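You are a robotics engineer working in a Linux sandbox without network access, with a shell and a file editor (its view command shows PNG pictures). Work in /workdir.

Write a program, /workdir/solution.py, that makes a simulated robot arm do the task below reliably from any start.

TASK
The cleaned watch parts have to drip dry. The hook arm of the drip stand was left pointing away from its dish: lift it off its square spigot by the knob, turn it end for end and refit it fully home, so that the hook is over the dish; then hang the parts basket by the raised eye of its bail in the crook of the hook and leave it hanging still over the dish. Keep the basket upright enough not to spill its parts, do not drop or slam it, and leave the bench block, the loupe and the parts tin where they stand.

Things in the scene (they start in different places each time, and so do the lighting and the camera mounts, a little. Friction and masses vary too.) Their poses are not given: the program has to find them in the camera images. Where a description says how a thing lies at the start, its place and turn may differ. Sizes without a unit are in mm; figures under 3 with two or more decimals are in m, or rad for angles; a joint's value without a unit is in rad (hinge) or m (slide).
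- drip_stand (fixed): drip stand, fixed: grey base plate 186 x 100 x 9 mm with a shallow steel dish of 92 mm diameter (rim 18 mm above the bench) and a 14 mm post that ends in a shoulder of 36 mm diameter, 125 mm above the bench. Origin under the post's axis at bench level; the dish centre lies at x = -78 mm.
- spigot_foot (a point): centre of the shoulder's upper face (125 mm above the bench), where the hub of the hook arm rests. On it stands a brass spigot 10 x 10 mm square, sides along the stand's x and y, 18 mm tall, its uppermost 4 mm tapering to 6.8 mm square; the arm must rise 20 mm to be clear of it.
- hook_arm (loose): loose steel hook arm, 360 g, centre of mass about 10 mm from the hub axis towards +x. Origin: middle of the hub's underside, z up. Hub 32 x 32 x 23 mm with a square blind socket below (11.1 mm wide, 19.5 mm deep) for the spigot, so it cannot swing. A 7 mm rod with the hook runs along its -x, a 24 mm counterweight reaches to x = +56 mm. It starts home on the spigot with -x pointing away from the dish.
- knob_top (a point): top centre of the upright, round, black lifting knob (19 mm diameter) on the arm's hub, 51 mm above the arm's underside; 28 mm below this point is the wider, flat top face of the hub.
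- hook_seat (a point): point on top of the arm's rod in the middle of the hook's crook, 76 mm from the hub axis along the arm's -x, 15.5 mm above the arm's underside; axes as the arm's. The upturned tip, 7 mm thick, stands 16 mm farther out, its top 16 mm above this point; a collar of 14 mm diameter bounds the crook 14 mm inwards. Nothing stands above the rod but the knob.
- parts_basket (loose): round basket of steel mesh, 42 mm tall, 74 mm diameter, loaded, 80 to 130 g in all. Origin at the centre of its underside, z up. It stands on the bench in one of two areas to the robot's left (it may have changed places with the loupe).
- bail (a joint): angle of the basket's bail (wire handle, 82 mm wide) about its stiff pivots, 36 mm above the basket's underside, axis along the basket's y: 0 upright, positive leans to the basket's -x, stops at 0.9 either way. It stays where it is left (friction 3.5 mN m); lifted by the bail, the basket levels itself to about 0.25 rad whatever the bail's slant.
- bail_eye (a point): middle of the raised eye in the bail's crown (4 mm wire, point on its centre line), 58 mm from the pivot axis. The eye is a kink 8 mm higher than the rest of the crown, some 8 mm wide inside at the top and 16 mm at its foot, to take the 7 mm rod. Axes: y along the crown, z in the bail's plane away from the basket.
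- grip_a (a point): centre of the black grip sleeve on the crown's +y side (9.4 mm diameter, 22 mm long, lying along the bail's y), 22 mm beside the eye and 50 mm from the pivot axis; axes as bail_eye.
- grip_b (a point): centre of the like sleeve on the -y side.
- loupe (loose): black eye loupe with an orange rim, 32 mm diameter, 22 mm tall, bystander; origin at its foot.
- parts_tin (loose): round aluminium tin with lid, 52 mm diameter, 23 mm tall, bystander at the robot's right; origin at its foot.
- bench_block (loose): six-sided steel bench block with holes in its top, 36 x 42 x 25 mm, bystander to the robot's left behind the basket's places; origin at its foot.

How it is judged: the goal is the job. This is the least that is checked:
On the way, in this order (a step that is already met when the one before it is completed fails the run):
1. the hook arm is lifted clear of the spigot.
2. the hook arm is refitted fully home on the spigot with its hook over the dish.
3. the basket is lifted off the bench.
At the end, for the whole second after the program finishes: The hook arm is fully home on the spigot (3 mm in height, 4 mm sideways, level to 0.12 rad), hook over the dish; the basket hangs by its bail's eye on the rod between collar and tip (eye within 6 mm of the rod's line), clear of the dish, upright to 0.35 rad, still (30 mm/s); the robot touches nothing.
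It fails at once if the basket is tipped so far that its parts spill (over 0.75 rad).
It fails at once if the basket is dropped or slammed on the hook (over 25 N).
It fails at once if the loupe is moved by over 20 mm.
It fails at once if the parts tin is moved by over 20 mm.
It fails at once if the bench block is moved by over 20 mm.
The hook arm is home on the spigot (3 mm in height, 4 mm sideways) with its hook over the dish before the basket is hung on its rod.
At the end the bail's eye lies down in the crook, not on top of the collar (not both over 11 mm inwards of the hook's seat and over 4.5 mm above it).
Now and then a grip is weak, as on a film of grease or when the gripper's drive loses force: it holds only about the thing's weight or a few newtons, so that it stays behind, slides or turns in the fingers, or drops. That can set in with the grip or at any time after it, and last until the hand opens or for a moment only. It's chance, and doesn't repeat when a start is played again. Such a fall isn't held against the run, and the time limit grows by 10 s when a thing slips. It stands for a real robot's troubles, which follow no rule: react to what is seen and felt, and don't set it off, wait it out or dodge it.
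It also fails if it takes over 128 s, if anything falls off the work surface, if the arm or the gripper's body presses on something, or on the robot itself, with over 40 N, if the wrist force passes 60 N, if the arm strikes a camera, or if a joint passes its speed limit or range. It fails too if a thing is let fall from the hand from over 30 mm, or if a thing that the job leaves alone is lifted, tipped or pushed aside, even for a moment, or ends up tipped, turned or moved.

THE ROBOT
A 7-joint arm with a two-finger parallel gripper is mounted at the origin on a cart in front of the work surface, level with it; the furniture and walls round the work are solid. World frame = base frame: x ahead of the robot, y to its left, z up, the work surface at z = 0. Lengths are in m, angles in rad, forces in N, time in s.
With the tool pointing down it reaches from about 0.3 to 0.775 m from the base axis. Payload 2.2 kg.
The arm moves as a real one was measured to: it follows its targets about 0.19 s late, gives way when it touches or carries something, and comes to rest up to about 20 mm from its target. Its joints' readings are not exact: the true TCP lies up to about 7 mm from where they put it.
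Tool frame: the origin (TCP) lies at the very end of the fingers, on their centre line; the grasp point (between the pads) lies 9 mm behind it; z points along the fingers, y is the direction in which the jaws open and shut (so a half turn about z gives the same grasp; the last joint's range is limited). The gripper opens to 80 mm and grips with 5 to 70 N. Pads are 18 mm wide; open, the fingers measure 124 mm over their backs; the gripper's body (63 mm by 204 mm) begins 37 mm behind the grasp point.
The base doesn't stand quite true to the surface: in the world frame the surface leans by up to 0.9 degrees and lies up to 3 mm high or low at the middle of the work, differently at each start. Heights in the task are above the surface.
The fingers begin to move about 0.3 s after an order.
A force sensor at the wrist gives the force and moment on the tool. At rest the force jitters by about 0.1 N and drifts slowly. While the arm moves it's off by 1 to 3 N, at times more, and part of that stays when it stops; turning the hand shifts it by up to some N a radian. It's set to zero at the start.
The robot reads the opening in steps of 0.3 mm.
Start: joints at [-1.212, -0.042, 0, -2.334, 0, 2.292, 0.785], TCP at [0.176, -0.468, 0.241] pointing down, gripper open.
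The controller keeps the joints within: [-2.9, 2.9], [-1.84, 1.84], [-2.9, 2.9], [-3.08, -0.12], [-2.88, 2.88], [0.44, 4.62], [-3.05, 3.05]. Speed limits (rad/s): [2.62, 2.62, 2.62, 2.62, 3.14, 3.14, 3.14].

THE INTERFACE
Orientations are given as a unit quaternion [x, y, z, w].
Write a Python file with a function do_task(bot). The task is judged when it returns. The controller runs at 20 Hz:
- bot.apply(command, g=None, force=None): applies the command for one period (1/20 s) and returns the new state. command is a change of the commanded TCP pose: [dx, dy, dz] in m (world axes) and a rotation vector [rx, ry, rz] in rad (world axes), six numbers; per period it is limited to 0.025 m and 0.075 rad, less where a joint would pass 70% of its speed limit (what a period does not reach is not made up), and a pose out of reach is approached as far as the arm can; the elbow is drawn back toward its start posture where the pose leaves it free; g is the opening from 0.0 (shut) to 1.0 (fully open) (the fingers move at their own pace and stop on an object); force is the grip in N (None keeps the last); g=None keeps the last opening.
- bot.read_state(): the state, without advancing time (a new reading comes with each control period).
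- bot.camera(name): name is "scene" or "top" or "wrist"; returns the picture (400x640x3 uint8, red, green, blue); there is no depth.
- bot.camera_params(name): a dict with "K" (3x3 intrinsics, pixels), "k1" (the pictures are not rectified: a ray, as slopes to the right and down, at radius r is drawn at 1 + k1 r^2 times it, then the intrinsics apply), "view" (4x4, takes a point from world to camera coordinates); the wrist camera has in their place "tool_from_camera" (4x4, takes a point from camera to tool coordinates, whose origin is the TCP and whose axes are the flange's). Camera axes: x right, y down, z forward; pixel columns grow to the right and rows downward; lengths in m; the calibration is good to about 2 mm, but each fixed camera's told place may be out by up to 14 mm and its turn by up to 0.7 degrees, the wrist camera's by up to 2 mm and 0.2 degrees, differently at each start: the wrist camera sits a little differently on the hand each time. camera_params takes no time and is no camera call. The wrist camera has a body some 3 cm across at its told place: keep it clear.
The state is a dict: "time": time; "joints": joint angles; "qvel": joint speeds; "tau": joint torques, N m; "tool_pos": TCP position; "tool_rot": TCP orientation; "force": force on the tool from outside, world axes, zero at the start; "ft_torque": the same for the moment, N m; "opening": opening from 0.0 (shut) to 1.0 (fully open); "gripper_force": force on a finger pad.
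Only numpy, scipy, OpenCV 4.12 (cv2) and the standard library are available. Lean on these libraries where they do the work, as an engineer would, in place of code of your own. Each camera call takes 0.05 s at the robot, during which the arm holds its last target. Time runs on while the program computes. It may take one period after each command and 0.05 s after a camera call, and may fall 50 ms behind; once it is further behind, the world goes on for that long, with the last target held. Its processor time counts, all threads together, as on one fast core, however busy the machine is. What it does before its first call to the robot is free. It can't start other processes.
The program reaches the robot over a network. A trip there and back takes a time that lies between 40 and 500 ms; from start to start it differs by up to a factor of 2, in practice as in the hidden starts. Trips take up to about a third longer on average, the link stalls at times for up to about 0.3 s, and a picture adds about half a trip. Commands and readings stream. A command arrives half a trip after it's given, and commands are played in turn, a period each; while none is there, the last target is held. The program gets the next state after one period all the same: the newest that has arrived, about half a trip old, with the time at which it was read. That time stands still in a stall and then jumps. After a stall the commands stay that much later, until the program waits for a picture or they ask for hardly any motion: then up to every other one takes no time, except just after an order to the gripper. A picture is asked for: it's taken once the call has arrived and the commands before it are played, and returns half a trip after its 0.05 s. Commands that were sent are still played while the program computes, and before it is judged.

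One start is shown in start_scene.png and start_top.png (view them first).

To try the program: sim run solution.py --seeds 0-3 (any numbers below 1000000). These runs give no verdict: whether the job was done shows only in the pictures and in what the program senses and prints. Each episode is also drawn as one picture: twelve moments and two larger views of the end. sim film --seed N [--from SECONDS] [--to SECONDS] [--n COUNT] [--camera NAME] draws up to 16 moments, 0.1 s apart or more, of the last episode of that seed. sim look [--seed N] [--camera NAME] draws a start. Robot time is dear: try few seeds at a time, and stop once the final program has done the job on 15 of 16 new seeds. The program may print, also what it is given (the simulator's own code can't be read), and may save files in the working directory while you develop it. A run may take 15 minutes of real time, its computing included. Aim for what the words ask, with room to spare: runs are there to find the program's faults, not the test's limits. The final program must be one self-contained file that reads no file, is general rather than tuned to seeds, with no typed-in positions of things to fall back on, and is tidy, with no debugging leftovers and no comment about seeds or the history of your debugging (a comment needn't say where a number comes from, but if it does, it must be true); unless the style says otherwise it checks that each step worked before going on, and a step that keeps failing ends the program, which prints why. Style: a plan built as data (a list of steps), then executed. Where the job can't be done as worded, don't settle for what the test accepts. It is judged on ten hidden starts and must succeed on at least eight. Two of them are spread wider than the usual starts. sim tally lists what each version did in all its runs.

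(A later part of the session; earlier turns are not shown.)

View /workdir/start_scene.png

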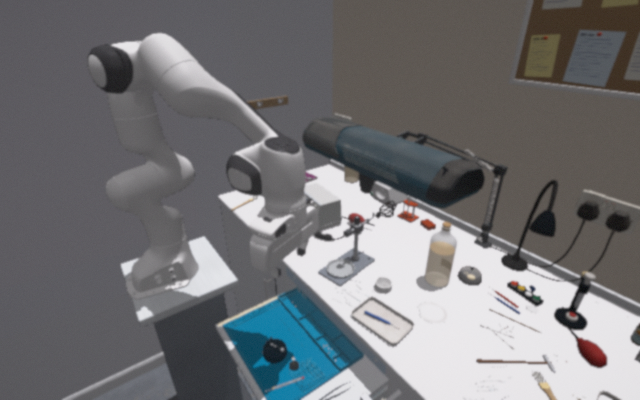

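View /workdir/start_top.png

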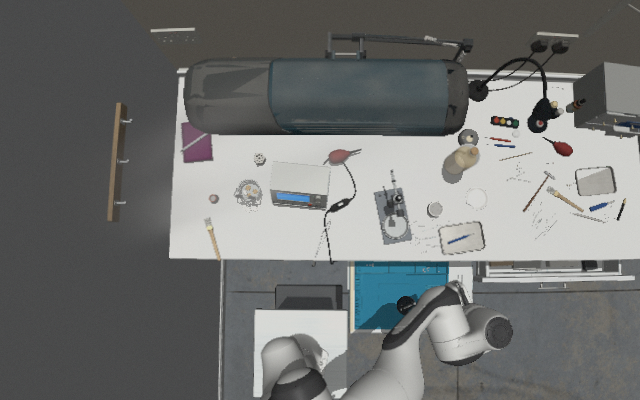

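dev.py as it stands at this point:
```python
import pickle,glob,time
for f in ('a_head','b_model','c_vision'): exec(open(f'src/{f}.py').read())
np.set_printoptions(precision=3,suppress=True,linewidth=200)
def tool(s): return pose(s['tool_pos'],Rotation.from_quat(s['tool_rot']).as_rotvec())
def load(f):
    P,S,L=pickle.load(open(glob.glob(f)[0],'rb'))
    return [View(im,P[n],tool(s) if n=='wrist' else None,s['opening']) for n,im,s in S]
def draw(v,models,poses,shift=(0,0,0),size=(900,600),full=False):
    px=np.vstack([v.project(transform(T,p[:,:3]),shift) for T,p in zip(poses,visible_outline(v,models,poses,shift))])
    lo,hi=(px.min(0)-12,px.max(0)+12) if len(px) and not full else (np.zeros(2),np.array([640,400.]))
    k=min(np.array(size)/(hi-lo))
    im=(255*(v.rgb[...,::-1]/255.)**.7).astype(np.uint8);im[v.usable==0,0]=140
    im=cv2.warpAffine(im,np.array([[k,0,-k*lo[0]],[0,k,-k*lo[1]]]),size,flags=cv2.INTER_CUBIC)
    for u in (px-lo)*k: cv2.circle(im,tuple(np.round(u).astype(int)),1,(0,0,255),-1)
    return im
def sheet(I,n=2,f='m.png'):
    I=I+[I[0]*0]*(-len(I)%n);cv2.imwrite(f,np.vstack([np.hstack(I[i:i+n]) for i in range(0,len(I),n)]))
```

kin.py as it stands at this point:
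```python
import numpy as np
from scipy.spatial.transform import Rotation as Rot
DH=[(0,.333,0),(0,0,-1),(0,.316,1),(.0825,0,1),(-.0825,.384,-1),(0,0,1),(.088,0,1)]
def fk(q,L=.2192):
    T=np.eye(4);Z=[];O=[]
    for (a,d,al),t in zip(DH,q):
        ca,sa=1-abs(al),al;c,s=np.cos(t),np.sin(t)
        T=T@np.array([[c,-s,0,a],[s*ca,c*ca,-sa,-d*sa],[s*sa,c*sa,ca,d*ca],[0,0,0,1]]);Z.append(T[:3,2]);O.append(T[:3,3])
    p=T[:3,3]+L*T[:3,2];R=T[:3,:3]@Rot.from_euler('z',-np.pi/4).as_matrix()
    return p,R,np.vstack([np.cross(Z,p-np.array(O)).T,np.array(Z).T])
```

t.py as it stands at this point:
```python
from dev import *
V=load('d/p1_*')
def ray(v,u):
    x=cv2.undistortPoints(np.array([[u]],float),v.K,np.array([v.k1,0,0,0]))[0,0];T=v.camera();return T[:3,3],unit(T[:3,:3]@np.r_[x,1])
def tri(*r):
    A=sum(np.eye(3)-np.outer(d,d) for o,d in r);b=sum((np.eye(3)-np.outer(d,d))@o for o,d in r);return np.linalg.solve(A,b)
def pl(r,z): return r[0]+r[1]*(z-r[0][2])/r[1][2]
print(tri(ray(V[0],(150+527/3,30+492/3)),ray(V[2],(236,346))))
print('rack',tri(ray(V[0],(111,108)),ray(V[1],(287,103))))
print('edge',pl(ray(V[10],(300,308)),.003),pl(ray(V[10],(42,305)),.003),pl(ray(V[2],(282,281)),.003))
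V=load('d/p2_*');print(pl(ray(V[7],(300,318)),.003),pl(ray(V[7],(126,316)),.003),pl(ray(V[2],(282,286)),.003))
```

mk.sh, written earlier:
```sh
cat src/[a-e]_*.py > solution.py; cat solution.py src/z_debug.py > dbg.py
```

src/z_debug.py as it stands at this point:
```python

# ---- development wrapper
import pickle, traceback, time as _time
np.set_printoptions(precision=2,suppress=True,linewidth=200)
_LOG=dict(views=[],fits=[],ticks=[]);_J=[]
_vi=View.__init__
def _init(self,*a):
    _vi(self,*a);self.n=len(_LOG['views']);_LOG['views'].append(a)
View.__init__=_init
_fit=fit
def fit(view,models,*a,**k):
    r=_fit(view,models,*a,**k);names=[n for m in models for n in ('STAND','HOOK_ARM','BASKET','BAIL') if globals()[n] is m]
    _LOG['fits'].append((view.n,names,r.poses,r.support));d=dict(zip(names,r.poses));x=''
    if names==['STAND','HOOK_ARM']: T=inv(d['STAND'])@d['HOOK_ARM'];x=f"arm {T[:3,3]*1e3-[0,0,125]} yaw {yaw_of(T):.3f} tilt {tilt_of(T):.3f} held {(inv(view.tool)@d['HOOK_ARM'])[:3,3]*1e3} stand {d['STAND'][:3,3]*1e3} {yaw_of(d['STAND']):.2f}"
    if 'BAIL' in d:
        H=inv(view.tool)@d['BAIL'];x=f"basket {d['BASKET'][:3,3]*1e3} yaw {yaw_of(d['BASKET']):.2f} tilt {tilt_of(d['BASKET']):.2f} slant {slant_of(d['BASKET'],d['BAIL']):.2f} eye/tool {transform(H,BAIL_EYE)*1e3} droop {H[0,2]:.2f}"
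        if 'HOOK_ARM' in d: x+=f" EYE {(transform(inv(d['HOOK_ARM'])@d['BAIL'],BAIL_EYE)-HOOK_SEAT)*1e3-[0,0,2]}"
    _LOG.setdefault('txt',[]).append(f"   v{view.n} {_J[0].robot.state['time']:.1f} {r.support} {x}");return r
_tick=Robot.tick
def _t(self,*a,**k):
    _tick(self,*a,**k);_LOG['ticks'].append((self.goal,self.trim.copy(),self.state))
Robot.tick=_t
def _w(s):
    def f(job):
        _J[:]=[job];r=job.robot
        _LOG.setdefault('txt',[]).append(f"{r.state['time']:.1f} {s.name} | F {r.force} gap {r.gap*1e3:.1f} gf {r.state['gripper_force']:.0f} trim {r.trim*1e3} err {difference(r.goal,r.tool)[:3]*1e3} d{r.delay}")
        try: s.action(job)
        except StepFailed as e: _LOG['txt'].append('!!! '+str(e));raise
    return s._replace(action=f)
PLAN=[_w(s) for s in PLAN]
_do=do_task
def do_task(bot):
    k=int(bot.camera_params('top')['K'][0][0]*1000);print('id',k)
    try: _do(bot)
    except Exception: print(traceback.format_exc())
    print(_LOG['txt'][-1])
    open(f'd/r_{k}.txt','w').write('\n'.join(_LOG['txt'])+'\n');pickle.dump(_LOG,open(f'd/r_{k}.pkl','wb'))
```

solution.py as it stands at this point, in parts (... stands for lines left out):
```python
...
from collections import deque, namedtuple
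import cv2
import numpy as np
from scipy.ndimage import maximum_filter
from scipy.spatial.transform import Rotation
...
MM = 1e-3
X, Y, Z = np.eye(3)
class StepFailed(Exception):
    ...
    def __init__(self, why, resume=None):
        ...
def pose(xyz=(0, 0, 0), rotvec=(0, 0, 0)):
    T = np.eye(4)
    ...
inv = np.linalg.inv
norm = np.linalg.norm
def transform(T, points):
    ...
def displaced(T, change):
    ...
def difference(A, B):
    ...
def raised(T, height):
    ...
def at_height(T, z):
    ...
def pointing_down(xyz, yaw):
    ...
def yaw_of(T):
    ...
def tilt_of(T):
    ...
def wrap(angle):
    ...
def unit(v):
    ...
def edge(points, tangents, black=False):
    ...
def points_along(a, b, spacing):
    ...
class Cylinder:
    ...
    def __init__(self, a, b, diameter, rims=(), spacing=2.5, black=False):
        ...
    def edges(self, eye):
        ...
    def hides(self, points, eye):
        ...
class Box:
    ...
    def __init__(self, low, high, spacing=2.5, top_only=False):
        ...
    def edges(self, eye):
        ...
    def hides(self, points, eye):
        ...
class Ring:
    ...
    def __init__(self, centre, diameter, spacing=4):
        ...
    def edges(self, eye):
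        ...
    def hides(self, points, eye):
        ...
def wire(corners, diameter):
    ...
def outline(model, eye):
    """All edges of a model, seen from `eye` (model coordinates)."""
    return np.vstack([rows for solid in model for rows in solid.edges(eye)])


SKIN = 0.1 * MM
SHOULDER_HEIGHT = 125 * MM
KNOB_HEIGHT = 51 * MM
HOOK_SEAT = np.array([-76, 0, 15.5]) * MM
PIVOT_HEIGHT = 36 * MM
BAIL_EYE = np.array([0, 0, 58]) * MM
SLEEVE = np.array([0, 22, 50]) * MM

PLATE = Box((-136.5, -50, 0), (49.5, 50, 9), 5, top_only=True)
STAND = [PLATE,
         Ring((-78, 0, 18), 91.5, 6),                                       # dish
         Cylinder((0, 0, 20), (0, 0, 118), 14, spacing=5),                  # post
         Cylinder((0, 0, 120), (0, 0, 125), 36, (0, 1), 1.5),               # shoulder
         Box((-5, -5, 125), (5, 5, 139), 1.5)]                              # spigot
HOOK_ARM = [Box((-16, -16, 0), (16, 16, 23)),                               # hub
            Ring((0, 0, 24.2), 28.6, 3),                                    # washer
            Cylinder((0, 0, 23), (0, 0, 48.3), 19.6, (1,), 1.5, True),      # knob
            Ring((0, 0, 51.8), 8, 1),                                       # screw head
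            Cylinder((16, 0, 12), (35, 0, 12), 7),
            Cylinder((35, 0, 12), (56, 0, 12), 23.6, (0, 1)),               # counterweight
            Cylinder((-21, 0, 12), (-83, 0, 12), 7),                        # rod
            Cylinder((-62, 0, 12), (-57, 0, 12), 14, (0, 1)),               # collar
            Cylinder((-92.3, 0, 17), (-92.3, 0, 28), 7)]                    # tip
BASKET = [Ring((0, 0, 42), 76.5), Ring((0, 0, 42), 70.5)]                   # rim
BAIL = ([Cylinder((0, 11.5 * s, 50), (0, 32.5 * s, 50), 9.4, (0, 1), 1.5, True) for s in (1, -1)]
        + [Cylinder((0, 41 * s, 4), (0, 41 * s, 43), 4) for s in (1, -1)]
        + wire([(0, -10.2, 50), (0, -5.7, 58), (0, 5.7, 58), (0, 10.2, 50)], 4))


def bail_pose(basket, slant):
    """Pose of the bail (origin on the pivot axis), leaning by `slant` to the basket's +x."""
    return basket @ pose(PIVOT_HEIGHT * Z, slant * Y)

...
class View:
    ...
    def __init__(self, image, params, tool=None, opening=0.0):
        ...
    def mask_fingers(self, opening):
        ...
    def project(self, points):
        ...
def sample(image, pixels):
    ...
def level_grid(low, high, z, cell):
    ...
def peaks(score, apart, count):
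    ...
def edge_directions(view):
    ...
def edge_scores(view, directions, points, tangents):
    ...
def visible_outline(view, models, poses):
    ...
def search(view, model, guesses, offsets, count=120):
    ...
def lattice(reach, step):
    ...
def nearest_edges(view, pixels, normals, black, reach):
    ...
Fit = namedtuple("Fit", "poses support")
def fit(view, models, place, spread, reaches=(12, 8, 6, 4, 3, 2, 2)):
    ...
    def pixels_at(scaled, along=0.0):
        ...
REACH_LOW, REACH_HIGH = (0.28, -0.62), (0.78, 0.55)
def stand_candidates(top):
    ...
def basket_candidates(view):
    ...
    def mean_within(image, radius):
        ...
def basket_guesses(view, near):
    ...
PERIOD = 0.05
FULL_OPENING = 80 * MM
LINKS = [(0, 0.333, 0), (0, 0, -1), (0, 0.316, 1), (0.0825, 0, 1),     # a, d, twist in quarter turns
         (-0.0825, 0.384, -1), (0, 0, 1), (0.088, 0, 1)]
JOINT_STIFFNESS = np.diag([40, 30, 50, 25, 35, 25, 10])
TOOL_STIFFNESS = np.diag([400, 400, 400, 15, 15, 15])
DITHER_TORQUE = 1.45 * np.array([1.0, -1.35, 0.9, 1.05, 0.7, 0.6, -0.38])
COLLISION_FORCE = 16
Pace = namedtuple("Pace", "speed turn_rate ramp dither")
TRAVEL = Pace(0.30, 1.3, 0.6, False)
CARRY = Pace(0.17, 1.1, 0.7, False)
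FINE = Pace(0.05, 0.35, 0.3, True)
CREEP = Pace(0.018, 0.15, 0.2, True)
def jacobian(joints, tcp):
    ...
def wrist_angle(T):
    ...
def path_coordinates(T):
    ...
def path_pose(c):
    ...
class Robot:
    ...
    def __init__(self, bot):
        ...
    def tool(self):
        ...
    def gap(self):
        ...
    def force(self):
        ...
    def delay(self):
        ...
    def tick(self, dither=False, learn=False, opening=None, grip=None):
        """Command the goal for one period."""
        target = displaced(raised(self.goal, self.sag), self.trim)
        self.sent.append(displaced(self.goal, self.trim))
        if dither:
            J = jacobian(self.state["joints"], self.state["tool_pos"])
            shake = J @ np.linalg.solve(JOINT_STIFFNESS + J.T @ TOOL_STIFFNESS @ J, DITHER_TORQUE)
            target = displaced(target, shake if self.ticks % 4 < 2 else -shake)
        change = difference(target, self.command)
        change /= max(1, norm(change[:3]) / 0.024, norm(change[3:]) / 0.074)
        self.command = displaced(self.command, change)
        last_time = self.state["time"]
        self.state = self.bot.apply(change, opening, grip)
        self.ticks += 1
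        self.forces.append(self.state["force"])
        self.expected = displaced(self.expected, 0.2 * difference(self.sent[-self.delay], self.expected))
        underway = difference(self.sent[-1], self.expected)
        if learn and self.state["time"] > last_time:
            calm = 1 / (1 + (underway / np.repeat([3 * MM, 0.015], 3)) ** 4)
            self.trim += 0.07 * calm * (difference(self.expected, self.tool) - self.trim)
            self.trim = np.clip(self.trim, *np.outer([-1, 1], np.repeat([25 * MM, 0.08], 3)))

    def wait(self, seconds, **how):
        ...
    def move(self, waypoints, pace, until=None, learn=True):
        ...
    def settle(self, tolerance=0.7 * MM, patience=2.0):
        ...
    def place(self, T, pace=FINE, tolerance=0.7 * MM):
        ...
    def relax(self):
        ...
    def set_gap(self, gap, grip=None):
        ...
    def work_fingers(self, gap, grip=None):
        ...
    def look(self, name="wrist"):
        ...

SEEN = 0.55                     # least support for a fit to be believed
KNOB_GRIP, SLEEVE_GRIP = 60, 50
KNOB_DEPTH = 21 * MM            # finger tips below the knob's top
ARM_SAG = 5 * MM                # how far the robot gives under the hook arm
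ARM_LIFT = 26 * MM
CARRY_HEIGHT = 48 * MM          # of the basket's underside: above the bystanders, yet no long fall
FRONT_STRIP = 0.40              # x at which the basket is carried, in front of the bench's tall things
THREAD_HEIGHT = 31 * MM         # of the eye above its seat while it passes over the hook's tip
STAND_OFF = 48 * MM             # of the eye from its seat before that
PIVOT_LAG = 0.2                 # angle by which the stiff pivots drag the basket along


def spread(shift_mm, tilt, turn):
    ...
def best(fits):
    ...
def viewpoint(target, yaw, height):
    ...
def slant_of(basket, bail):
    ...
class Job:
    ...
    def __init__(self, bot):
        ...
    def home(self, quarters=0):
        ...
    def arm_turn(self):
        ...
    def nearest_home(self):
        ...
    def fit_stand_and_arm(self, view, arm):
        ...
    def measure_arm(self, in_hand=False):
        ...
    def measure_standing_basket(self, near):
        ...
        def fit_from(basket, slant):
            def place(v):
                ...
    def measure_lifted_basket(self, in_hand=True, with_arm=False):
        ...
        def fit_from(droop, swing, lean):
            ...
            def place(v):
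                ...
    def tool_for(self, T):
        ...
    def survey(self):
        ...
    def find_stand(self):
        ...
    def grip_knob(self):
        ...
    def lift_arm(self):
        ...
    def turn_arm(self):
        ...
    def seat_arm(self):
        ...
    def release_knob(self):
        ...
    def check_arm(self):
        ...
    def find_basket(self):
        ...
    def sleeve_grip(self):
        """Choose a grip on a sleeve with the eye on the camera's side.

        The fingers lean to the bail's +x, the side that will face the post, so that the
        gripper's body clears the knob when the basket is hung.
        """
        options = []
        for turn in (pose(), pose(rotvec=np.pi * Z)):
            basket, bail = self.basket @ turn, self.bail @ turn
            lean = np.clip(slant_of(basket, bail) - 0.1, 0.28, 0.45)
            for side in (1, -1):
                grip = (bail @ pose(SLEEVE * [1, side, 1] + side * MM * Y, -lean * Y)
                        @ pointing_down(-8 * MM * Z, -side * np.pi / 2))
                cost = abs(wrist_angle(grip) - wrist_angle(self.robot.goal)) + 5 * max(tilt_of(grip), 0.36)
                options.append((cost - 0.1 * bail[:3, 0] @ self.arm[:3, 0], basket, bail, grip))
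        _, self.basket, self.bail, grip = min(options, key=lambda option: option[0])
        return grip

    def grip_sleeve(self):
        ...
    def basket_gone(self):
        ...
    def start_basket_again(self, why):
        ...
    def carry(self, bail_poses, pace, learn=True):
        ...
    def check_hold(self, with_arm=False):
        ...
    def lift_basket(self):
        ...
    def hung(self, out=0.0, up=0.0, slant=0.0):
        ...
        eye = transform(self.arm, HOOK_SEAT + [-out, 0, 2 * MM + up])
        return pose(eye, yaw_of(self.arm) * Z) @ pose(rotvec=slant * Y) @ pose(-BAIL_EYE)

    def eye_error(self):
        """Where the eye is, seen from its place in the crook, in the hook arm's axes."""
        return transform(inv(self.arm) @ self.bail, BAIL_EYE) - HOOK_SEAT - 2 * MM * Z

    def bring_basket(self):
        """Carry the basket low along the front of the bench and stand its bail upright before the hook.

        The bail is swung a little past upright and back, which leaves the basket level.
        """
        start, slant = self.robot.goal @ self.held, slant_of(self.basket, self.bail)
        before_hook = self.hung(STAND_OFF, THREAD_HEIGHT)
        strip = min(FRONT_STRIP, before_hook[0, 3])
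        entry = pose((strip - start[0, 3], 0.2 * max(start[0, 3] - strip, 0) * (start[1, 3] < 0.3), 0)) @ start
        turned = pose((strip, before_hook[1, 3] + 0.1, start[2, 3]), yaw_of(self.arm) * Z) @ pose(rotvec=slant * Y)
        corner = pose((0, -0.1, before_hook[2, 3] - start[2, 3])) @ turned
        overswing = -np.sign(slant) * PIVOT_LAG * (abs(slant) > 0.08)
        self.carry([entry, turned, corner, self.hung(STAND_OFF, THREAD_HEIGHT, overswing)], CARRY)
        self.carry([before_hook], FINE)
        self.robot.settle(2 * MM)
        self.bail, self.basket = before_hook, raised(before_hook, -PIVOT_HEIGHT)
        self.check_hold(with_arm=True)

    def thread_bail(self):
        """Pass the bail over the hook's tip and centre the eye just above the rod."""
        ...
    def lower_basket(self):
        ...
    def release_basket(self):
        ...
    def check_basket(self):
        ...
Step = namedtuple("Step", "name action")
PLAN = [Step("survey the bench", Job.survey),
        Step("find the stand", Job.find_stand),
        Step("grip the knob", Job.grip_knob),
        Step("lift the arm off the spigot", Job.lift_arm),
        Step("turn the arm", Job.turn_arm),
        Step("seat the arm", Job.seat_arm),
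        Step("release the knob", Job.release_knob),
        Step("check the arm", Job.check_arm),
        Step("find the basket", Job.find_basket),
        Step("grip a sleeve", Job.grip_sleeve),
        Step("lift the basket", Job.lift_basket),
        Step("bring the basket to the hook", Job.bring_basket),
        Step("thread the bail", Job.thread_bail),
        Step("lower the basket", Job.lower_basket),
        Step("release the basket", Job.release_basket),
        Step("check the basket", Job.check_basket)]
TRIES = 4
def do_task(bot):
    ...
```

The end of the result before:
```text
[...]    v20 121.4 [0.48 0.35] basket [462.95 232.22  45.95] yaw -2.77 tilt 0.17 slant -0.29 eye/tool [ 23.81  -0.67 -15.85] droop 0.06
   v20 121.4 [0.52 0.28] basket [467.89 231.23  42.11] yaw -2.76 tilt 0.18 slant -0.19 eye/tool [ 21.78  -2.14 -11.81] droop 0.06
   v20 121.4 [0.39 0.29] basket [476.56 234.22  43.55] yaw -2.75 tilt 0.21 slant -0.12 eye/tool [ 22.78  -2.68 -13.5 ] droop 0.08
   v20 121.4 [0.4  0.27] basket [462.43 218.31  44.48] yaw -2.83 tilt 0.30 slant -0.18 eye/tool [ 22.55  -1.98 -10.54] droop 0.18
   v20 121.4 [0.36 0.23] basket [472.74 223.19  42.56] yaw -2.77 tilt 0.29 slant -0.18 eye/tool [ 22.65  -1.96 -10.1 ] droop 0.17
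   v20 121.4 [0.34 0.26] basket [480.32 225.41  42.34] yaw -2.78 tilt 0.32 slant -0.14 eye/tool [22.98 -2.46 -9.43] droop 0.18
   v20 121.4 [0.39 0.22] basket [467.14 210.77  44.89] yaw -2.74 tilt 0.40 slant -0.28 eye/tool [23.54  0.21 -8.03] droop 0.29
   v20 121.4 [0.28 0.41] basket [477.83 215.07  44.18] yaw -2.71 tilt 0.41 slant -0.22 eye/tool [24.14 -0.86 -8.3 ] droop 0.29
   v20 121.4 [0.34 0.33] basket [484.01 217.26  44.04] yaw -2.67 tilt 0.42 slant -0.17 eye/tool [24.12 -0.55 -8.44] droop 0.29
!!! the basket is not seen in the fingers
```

```bash
cd /workdir; cat > dev.py <<'E'
import pickle,glob,time,sys
exec(open('solution.py').read())
np.set_printoptions(precision=2,suppress=True,linewidth=220)
def tool(s): return pose(s['tool_pos'],Rotation.from_quat(s['tool_rot']).as_rotvec())
def log(k): return pickle.load(open(f'd/r_{k}.pkl','rb'))
def draw(v,models,poses,size=(800,500),full=False):
    px=np.vstack([v.project(transform(T,p[:,:3])) for T,p in zip(poses,visible_outline(v,models,poses))])
    lo,hi=(px.min(0)-12,px.max(0)+12) if len(px) and not full else (np.zeros(2),np.array([640,400.]))
    k=min(np.array(size)/(hi-lo))
    im=(255*(v.rgb[...,::-1]/255.)**.7).astype(np.uint8);im[v.usable==0,0]=140
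    im=cv2.warpAffine(im,np.array([[k,0,-k*lo[0]],[0,k,-k*lo[1]]]),size,flags=cv2.INTER_CUBIC)
    for u in (px-lo)*k: cv2.circle(im,tuple(np.round(u).astype(int)),1,(0,0,255),-1)
    return im
def sheet(I,n=2,f='m.png'):
    I=I+[I[0]*0]*(-len(I)%n);cv2.imwrite(f,np.vstack([np.hstack(I[i:i+n]) for i in range(0,len(I),n)]))
def show(k,ns,full=False):
    L=log(k);I=[]
    for n in ns:
        f=max((f for f in L['fits'] if f[0]==n),key=lambda f:f[3].sum());I.append(draw(View(*L['views'][n]),[globals()[m] for m in f[1]],f[2],full=full))
    return I
def ticks(k,a,b,st=4):
    for g,tr,s in [t for t in log(k)['ticks'] if a<t[2]['time']<b][::st]:
        print('%.2f'%s['time'],(g[:3,3]*1e3).round(),'err',(difference(tool(s),g)*1e3).round(1),'trim',(tr*1e3).round(),'q',s['joints'],'F',s['force'].round(1),'%.1f %.0f'%(s['opening']*80,s['gripper_force']))
E
python3 -c "
from dev import *
ticks(412054,32,42);sheet(show(412054,[4,8,11,14]))"
```

View /workdir/m.png

```text
32.01 [442. 258. 195.] err [-4.8 -1.9  6.  -4.3 -1.  13.1] trim [  1.   1.   5. -14. -20.  -0.] q [ 0.23  0.05  0.3  -2.35 -0.03  2.39 -0.25] F [-1.4  2.   0.1] 35.9 0
32.98 [442. 258. 195.] err [-3.1 -3.3  5.5 -6.8  1.7  7.4] trim [  1.   1.   5. -14. -20.  -0.] q [ 0.29  0.05  0.24 -2.34 -0.03  2.39 -0.25] F [-1.2  2.2  0.4] 35.9 0
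33.17 [441. 252. 187.] err [ -2.    2.1  13.1  -8.5  65.5 -33.9] trim [  1.   1.   5. -14. -20.  -0.] q [ 0.29  0.05  0.24 -2.34 -0.03  2.39 -0.25] F [-1.2  2.2  0.4] 35.9 0
33.35 [438. 237. 166.] err [   1.    17.1   34.4  -27.4  244.  -149.1] trim [  1.   1.   5. -14. -20.  -0.] q [ 0.29  0.05  0.24 -2.34 -0.03  2.39 -0.25] F [-1.3  2.2  0.3] 35.9 0
33.59 [434. 219. 140.] err [   7.8   35.9   60.4  -76.3  440.3 -277.3] trim [  1.   1.   5. -14. -20.  -0.] q [ 0.31  0.05  0.22 -2.35 -0.04  2.41 -0.25] F [-1.4  2.9  0.7] 35.9 0
33.78 [431. 204. 118.] err [  19.6   47.3   71.9 -137.   505.4 -328.7] trim [  1.   1.   5. -14. -20.  -0.] q [ 0.32  0.05  0.2  -2.41 -0.13  2.57 -0.25] F [-0.4  3.1  0.7] 35.9 0
33.99 [430. 197. 109.] err [  19.6   35.7   55.9 -160.   375.5 -272.9] trim [  1.   1.   5. -14. -20.  -0.] q [ 0.32  0.06  0.13 -2.56 -0.47  2.89 -0.1 ] F [-1.5  0.7  0. ] 35.9 0
34.18 [430. 197. 109.] err [  12.5   25.2   45.1 -144.7  284.7 -223.9] trim [  1.   1.   5. -14. -20.  -0.] q [ 0.32  0.07  0.05 -2.6  -0.89  3.04  0.19] F [-2.   1.9 -0.7] 35.9 0
34.37 [430. 197. 109.] err [   8.1   19.6   42.4 -121.7  228.1 -193.3] trim [  1.   1.   5. -14. -20.  -0.] q [ 0.33  0.09 -0.03 -2.57 -1.29  3.1   0.52] F [-2.1  1.4  0.2] 35.9 0
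34.58 [430. 197. 109.] err [   8.3   17.1   39.5 -106.   196.  -179.3] trim [  1.   1.   5. -14. -20.  -0.] q [ 0.35  0.11 -0.07 -2.53 -1.59  3.13  0.79] F [-2.1  1.5  0.1] 35.9 0
34.77 [430. 197. 109.] err [  11.1   18.2   38.1 -108.4  192.6 -173.4] trim [  0.  -0.   4.  -7. -24.   7.] q [ 0.35  0.12 -0.07 -2.51 -1.61  3.13  0.8 ] F [-1.9  1.7 -0.3] 35.9 0
34.94 [430. 197. 109.] err [  11.5   18.3   37.8 -109.1  192.4 -172.3] trim [ -2.  -2.   1.   5. -36.  18.] q [ 0.35  0.12 -0.07 -2.51 -1.61  3.13  0.8 ] F [-1.9  1.9 -0.1] 35.9 0
35.19 [430. 197. 109.] err [  11.1   19.1   37.8 -109.2  192.2 -170.3] trim [ -3.  -3.   0.   9. -43.  24.] q [ 0.35  0.12 -0.06 -2.51 -1.61  3.13  0.8 ] F [-1.9  1.7 -0.2] 35.9 0
35.38 [430. 197. 109.] err [   9.1   20.3   37.6 -106.2  183.8 -160.9] trim [ -4.  -4.  -1.  15. -50.  30.] q [ 0.35  0.13 -0.06 -2.5  -1.69  3.13  0.87] F [-2.   1.4 -1.3] 35.9 0
35.59 [430. 197. 109.] err [   6.5   20.8   38.2  -89.6  169.4 -146.1] trim [ -4.  -6.  -3.  21. -57.  37.] q [ 0.32  0.13 -0.03 -2.47 -1.87  3.15  1.05] F [-2.5  0.6 -1.4] 35.9 0
35.79 [430. 197. 109.] err [   6.1   19.8   37.3  -82.7  163.7 -137.9] trim [ -5.  -7.  -4.  27. -65.  44.] q [ 0.27  0.14  0.02 -2.46 -1.96  3.15  1.13] F [-2.3  0.6 -1.1] 35.9 0
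35.98 [430. 197. 109.] err [   5.    19.    35.8  -76.4  159.4 -129. ] trim [ -6.  -8.  -6.  33. -72.  50.] q [ 0.21  0.14  0.08 -2.44 -2.05  3.15  1.22] F [-2.8  0.9 -0.7] 35.9 0
36.19 [430. 197. 109.] err [   3.6   18.1   34.2  -67.   155.8 -118.2] trim [ -6. -10.  -7.  38. -79.  57.] q [ 0.13  0.15  0.16 -2.43 -2.16  3.15  1.31] F [-2.7  0.8 -1.1] 35.9 0
36.39 [430. 197. 109.] err [   2.8   17.    32.8  -59.5  152.3 -109.2] trim [ -7. -11.  -9.  43. -80.  63.] q [ 0.05  0.16  0.25 -2.42 -2.24  3.15  1.38] F [-1.7  0.1 -1.1] 35.9 0
36.55 [430. 197. 109.] err [   3.2   16.7   32.5  -54.   145.8 -103.6] trim [ -7. -12. -10.  48. -80.  69.] q [-0.01  0.16  0.32 -2.42 -2.29  3.14  1.43] F [-1.4  2.  -0.7] 35.9 0
36.79 [430. 197. 109.] err [  3.1  15.4  30.6 -47.1 139.4 -94.2] trim [ -7. -13. -11.  52. -80.  73.] q [-0.11  0.18  0.42 -2.41 -2.35  3.13  1.48] F [-2.7  1.  -1.4] 35.9 0
37.73 [430. 197. 108.] err [  3.1  13.9  28.2 -22.5 142.8 -83.5] trim [ -8. -14. -12.  54. -80.  79.] q [-0.32  0.21  0.62 -2.41 -2.41  3.11  1.5 ] F [-1.9  1.9 -0.1] 35.9 0
37.92 [434. 200. 102.] err [ -1.1  11.6  34.6 -24.2 136.9 -83.9] trim [ -8. -16. -13.  57. -80.  80.] q [-0.32  0.21  0.62 -2.41 -2.41  3.11  1.5 ] F [-2.   1.9 -0. ] 35.9 0
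38.13 [440. 203.  94.] err [ -5.8   8.4  42.2 -26.8 127.9 -83.8] trim [ -8. -19. -13.  60. -80.  80.] q [-0.33  0.22  0.63 -2.41 -2.41  3.11  1.5 ] F [-1.8  1.4 -0.3] 35.9 0
38.33 [445. 206.  86.] err [ -9.8   5.6  48.8 -26.6 115.9 -82.6] trim [ -8. -21. -13.  63. -80.  80.] q [-0.38  0.23  0.68 -2.41 -2.42  3.09  1.49] F [-1.9  1.1 -0.3] 35.9 0
38.53 [449. 209.  78.] err [-12.1   0.4  49.2 -28.8 113.1 -83.2] trim [ -8. -22. -13.  66. -80.  80.] q [-0.42  0.26  0.71 -2.41 -2.41  3.07  1.45] F [-1.4  1.2 -1. ] 35.9 0
38.73 [450. 209.  77.] err [ -9.7  -1.1  41.4 -29.6 120.  -81.4] trim [ -8. -23. -13.  70. -80.  80.] q [-0.46  0.31  0.74 -2.4  -2.38  3.05  1.39] F [-2.1  1.2 -1.1] 35.9 0
38.88 [450. 209.  77.] err [ -5.5  -0.9  35.7 -28.6 122.1 -82.2] trim [ -8. -23. -13.  73. -80.  80.] q [-0.49  0.35  0.76 -2.4  -2.36  3.03  1.35] F [-1.3  1.2 -1. ] 35.9 0
39.13 [450. 209.  77.] err [ -1.2   1.3  26.  -21.4 136.5 -77.8] trim [ -9. -23. -13.  76. -80.  80.] q [-0.53  0.41  0.79 -2.38 -2.32  3.    1.27] F [-2.5  1.1 -1.5] 35.9 0
39.33 [450. 209.  77.] err [  1.5   1.9  23.7 -12.1 138.9 -82.1] trim [ -9. -24. -15.  79. -80.  80.] q [-0.57  0.44  0.82 -2.38 -2.31  2.99  1.24] F [-2.8  2.2 -0.9] 35.9 0
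39.53 [450. 209.  77.] err [  3.3   2.6  24.6  -8.2 137.5 -77.4] trim [-10. -24. -17.  80. -80.  80.] q [-0.6   0.46  0.85 -2.38 -2.29  2.98  1.21] F [-2.9  1.2 -0.4] 35.9 0
39.73 [450. 209.  77.] err [  4.4   3.1  25.5  -6.1 134.2 -75.5] trim [-10. -25. -18.  80. -80.  80.] q [-0.63  0.47  0.87 -2.38 -2.28  2.96  1.18] F [-2.4  1.4 -1.1] 35.9 0
39.85 [450. 209.  77.] err [  4.8   3.9  26.3  -4.9 133.3 -68.9] trim [-11. -25. -19.  80. -80.  80.] q [-0.65  0.48  0.89 -2.38 -2.28  2.96  1.16] F [-2.1  2.4  1.2] 35.9 0
40.13 [450. 209.  77.] err [  3.9   2.   22.1  -1.5 135.9 -72.7] trim [-12. -25. -20.  80. -80.  80.] q [-0.69  0.51  0.92 -2.39 -2.28  2.94  1.14] F [-3.4  1.6 -0.8] 35.9 0
40.32 [450. 209.  77.] err [  4.1   2.   21.8  -3.9 132.9 -68.8] trim [-12. -25. -22.  80. -80.  80.] q [-0.7   0.52  0.93 -2.4  -2.27  2.93  1.12] F [-1.5  1.6 -0.3] 35.9 0
40.53 [450. 209.  77.] err [  3.1   1.3  19.7  -3.  134.8 -69.9] trim [-13. -25. -23.  80. -80.  80.] q [-0.72  0.54  0.95 -2.4  -2.27  2.91  1.1 ] F [-1.8  1.4 -1.4] 35.9 0
40.73 [450. 209.  77.] err [  2.5   1.2  18.3  -4.4 134.3 -67.8] trim [-13. -25. -24.  80. -80.  80.] q [-0.74  0.55  0.96 -2.4  -2.27  2.9   1.09] F [-1.8  0.9 -1.4] 35.9 0
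40.93 [450. 209.  77.] err [  1.5   1.2  16.5  -4.6 135.3 -67.2] trim [-13. -25. -25.  80. -80.  80.] q [-0.75  0.57  0.97 -2.41 -2.26  2.89  1.08] F [-2.1  1.1 -0.8] 35.9 0
41.08 [450. 209.  77.] err [  1.4   2.   16.5  -4.6 134.8 -64.1] trim [-13. -25. -25.  80. -80.  80.] q [-0.75  0.57  0.98 -2.41 -2.26  2.88  1.07] F [-1.5  2.2  1.2] 35.9 0
41.27 [450. 209.  77.] err [  0.8   2.1  15.3  -4.8 135.5 -63.5] trim [-13. -25. -25.  80. -80.  80.] q [-0.76  0.58  0.98 -2.41 -2.26  2.88  1.06] F [-1.5  2.4  1.2] 35.9 0
41.53 [450. 209.  77.] err [ -0.2   1.4  12.5  -4.8 136.7 -65.7] trim [-13. -25. -25.  80. -80.  80.] q [-0.77  0.6   0.99 -2.42 -2.27  2.86  1.06] F [-2.1  0.9 -0.6] 35.9 0
41.72 [450. 209.  77.] err [ -0.3   1.8  12.2  -4.6 136.4 -64.7] trim [-13. -25. -25.  80. -80.  80.] q [-0.77  0.6   0.99 -2.42 -2.26  2.86  1.05] F [-2.5  1.7 -0.6] 35.9 0
41.93 [450. 209.  77.] err [ -0.3   2.3  12.8  -1.9 137.2 -64.5] trim [-13. -25. -25.  80. -80.  80.] q [-0.78  0.6   1.   -2.42 -2.26  2.86  1.05] F [-2.   1.9  0.2] 35.9 0
```

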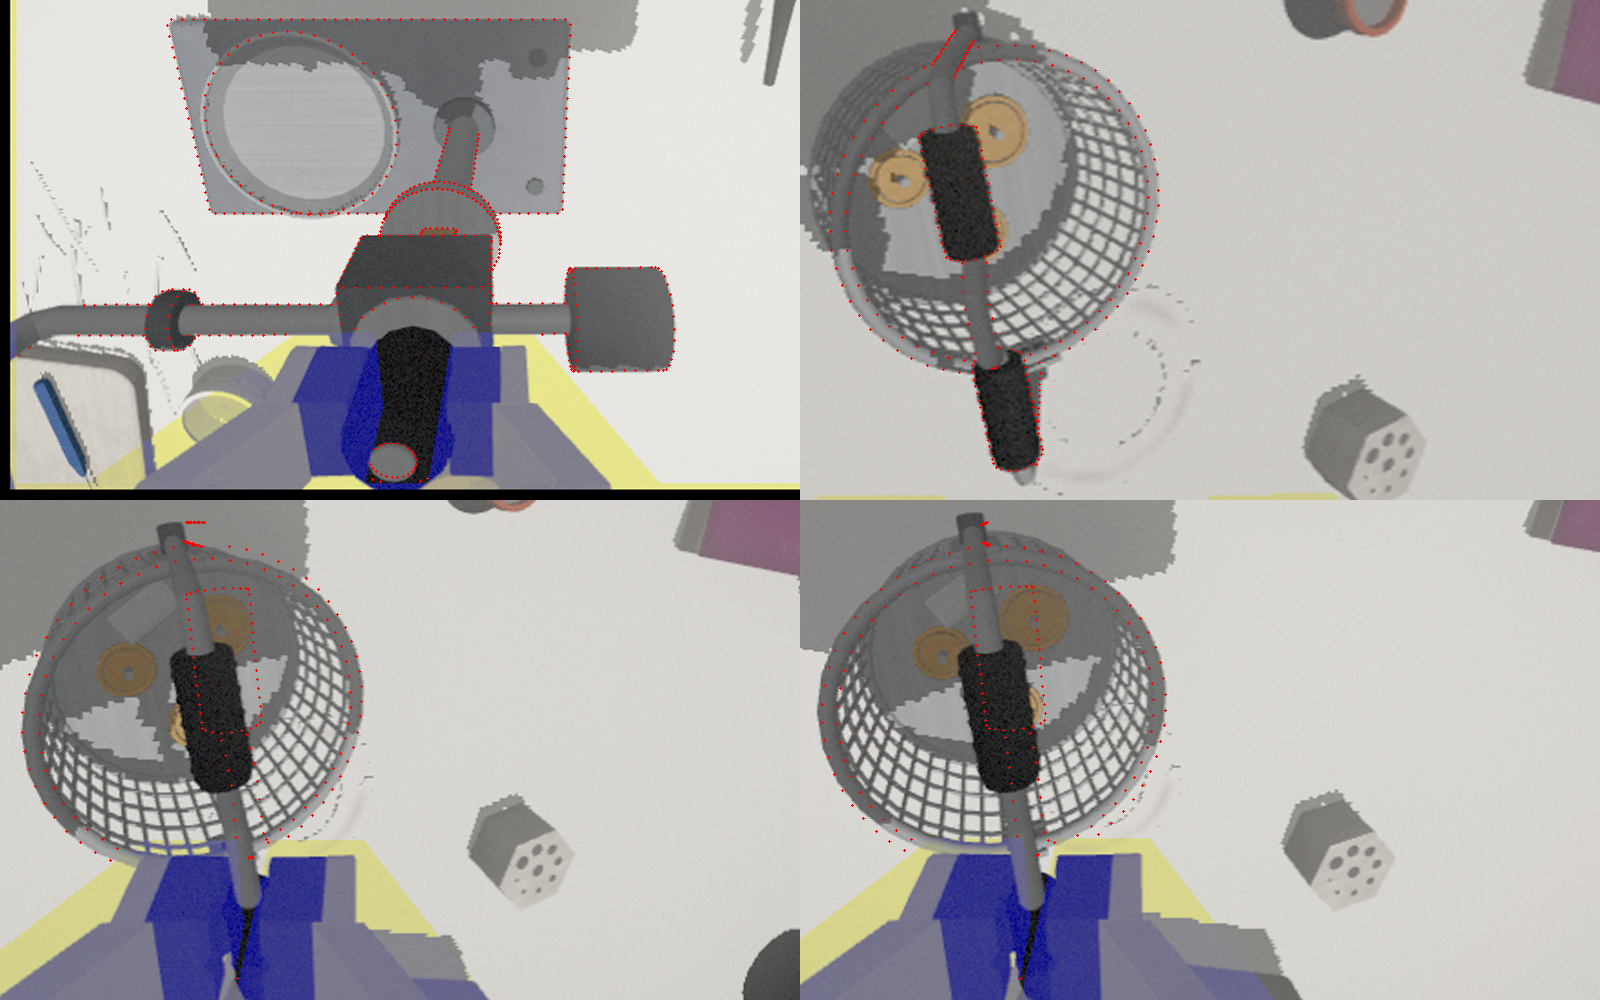

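```bash
cd /workdir; cat > ed.py <<'E'
import glob
def R(a,b):
    n=0
    for f in glob.glob('src/*.py'):
        s=open(f).read()
        if a in s: n+=s.count(a);open(f,'w').write(s.replace(a,b))
    assert n,a
def B(a,b,new):
    for f in glob.glob('src/*.py'):
        s=open(f).read()
        if a in s: i=s.index(a);j=s.index(b,i);open(f,'w').write(s[:i]+new+s[j:]);return
    assert 0,a
E
python3 - <<'E'
from ed import *
R("5 * max(tilt_of(grip), 0.36)","8 * max(np.pi - tilt_of(grip), 0.3)")
R("- 0.1, 0.28, 0.45)","- 0.22, 0.26, 0.4)")
R("FRONT_STRIP = 0.40 ","FRONT_STRIP = 0.41 ")
R("""        if dither:
            J = jacobian(self.state["joints"], self.state["tool_pos"])
""","""        J = jacobian(self.state["joints"], self.state["tool_pos"])
        if dither:
""")
R("norm(change[3:]) / 0.074)","norm(change[3:]) / 0.074, abs(np.linalg.pinv(J) @ change).max() / 0.075)")
R("""        + [Cylinder((0, 41 * s, 4), (0, 41 * s, 43), 4) for s in (1, -1)]
""","""        + [Cylinder((0, 41 * s, 4), (0, 41 * s, 43), 4) for s in (1, -1)]
        + [Cylinder((0, 34 * s, 49.5), (0, 40 * s, 46), 4, spacing=1.5) for s in (1, -1)]
""")
B("    def bring_basket","        self.robot.settle(2 * MM)",'''    def bring_basket(self):
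        """Carry the basket low along the front of the bench until it is before the hook.

        On the way the bail is swung a little past upright and back, which leaves the basket level.
        """
        start, slant = self.robot.goal @ self.held, slant_of(self.basket, self.bail)
        x, y, z = start[:3, 3]
        before_hook = self.hung(STAND_OFF, THREAD_HEIGHT)
        overswing = -np.clip(3 * slant, -PIVOT_LAG, PIVOT_LAG)
        outward = 0.2 * max(x - FRONT_STRIP, 0) * (y < 0.3)
        entry = pose((FRONT_STRIP, y + outward, z), yaw_of(start) * Z) @ pose(rotvec=overswing * Y)
        turned = pose((FRONT_STRIP, before_hook[1, 3] + 0.11, z), yaw_of(self.arm) * Z)
        corner = pose(min(FRONT_STRIP - before_hook[0, 3], 0) * X + 0.03 * Y) @ before_hook
        self.carry([entry, turned, corner, before_hook], CARRY)
''')
E
sh mk.sh; cat > t.py <<'E'
from dev import *
from kin import fk
def ik(T):
    az=np.arctan2(T[1,3],T[0,3]);q=np.array([az,.1,0,-2.3,0,2.4,wrist_angle(T)])
    for i in range(150):
        p,R,J=fk(q);A=np.eye(4);A[:3,:3]=R;A[:3,3]=p;J[:,2]=0;q+=.2*np.linalg.pinv(J)@difference(T,A)
    return q
for x,y in ((.42,.15),(.5,.2),(.62,.22),(.55,.42)):
  for yaw in (-.5,.6):
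    print('grasp',x,y,yaw,ik(bail_pose(pose((x,y,0),(yaw+np.pi)*Z),.65)@pose(SLEEVE,-.4*Y)@pointing_down(-.008*Z,-np.pi/2)))
for x,y,z in ((.41,-.08,.048),(.41,-.2,.08),(.38,-.25,.08),(.5,-.28,.05)):
  for yaw in (-.45,.4):
    for l in (.26,.4): print('hang',x,y,yaw,l,ik(bail_pose(pose((x,y,z),yaw*Z),0)@pose(SLEEVE,-l*Y)@pointing_down(-.008*Z,-np.pi/2)))
E
python3 t.py
```

```text
grasp 0.42 0.15 -0.5 [ 0.27  0.17  0.   -2.68 -1.03  2.94  0.99]
grasp 0.42 0.15 0.6 [ 0.45  0.22  0.   -2.66  1.14  3.1  -2.08]
grasp 0.5 0.2 -0.5 [ 0.37  0.33  0.   -2.43 -0.72  2.85  0.77]
grasp 0.5 0.2 0.6 [ 0.39  0.35 -0.   -2.46  0.54  3.04 -1.53]
grasp 0.62 0.22 -0.5 [ 0.36  0.55 -0.   -2.04 -0.47  2.72  0.49]
grasp 0.62 0.22 0.6 [ 0.31  0.57  0.   -2.05  0.26  2.85 -1.32]
grasp 0.55 0.42 -0.5 [ 0.71  0.66 -0.   -1.83 -0.42  2.53  0.76]
grasp 0.55 0.42 0.6 [ 0.62  0.62  0.   -1.97 -0.02  2.84 -0.75]
hang 0.41 -0.08 -0.45 0.26 [-0.21 -0.01 -0.   -2.78 -0.49  3.01  3.08]
hang 0.41 -0.08 -0.45 0.4 [-0.32  0.03 -0.   -2.71 -1.39  3.09  3.86]
hang 0.41 -0.08 0.4 0.26 [-0.08 -0.05  0.   -2.81  0.66  2.95  1.24]
hang 0.41 -0.08 0.4 0.4 [-0.02 -0.03 -0.   -2.76  1.3   2.97  0.66]
hang 0.41 -0.2 -0.45 0.26 [-0.41 -0.04  0.   -2.71 -0.05  2.93  2.44]
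hang 0.41 -0.2 -0.45 0.4 [-0.46 -0.03 -0.   -2.78 -0.26  3.15  2.61]
hang 0.41 -0.2 0.4 0.26 [-0.42 -0.07 -0.   -2.68  0.51  2.75  1.07]
hang 0.41 -0.2 0.4 0.4 [-0.41 -0.07  0.   -2.69  0.89  2.77  0.73]
hang 0.38 -0.25 -0.45 0.26 [-0.53 -0.05  0.   -2.72  0.09  2.93  2.19]
hang 0.38 -0.25 -0.45 0.4 [-0.45 -0.04 -0.   -2.78  0.46  3.14  1.9 ]
hang 0.38 -0.25 0.4 0.26 [-0.57 -0.07  0.   -2.68  0.52  2.7   0.93]
hang 0.38 -0.25 0.4 0.4 [-0.57 -0.07  0.   -2.68  0.85  2.7   0.62]
hang 0.5 -0.28 -0.45 0.26 [-0.47  0.3  -0.   -2.33  0.02  2.89  2.32]
hang 0.5 -0.28 -0.45 0.4 [-0.46  0.3   0.   -2.41  0.1   3.11  2.25]
hang 0.5 -0.28 0.4 0.26 [-0.5   0.28 -0.   -2.3   0.48  2.69  1.04]
hang 0.5 -0.28 0.4 0.4 [-0.5   0.28  0.   -2.31  0.82  2.71  0.72]
```

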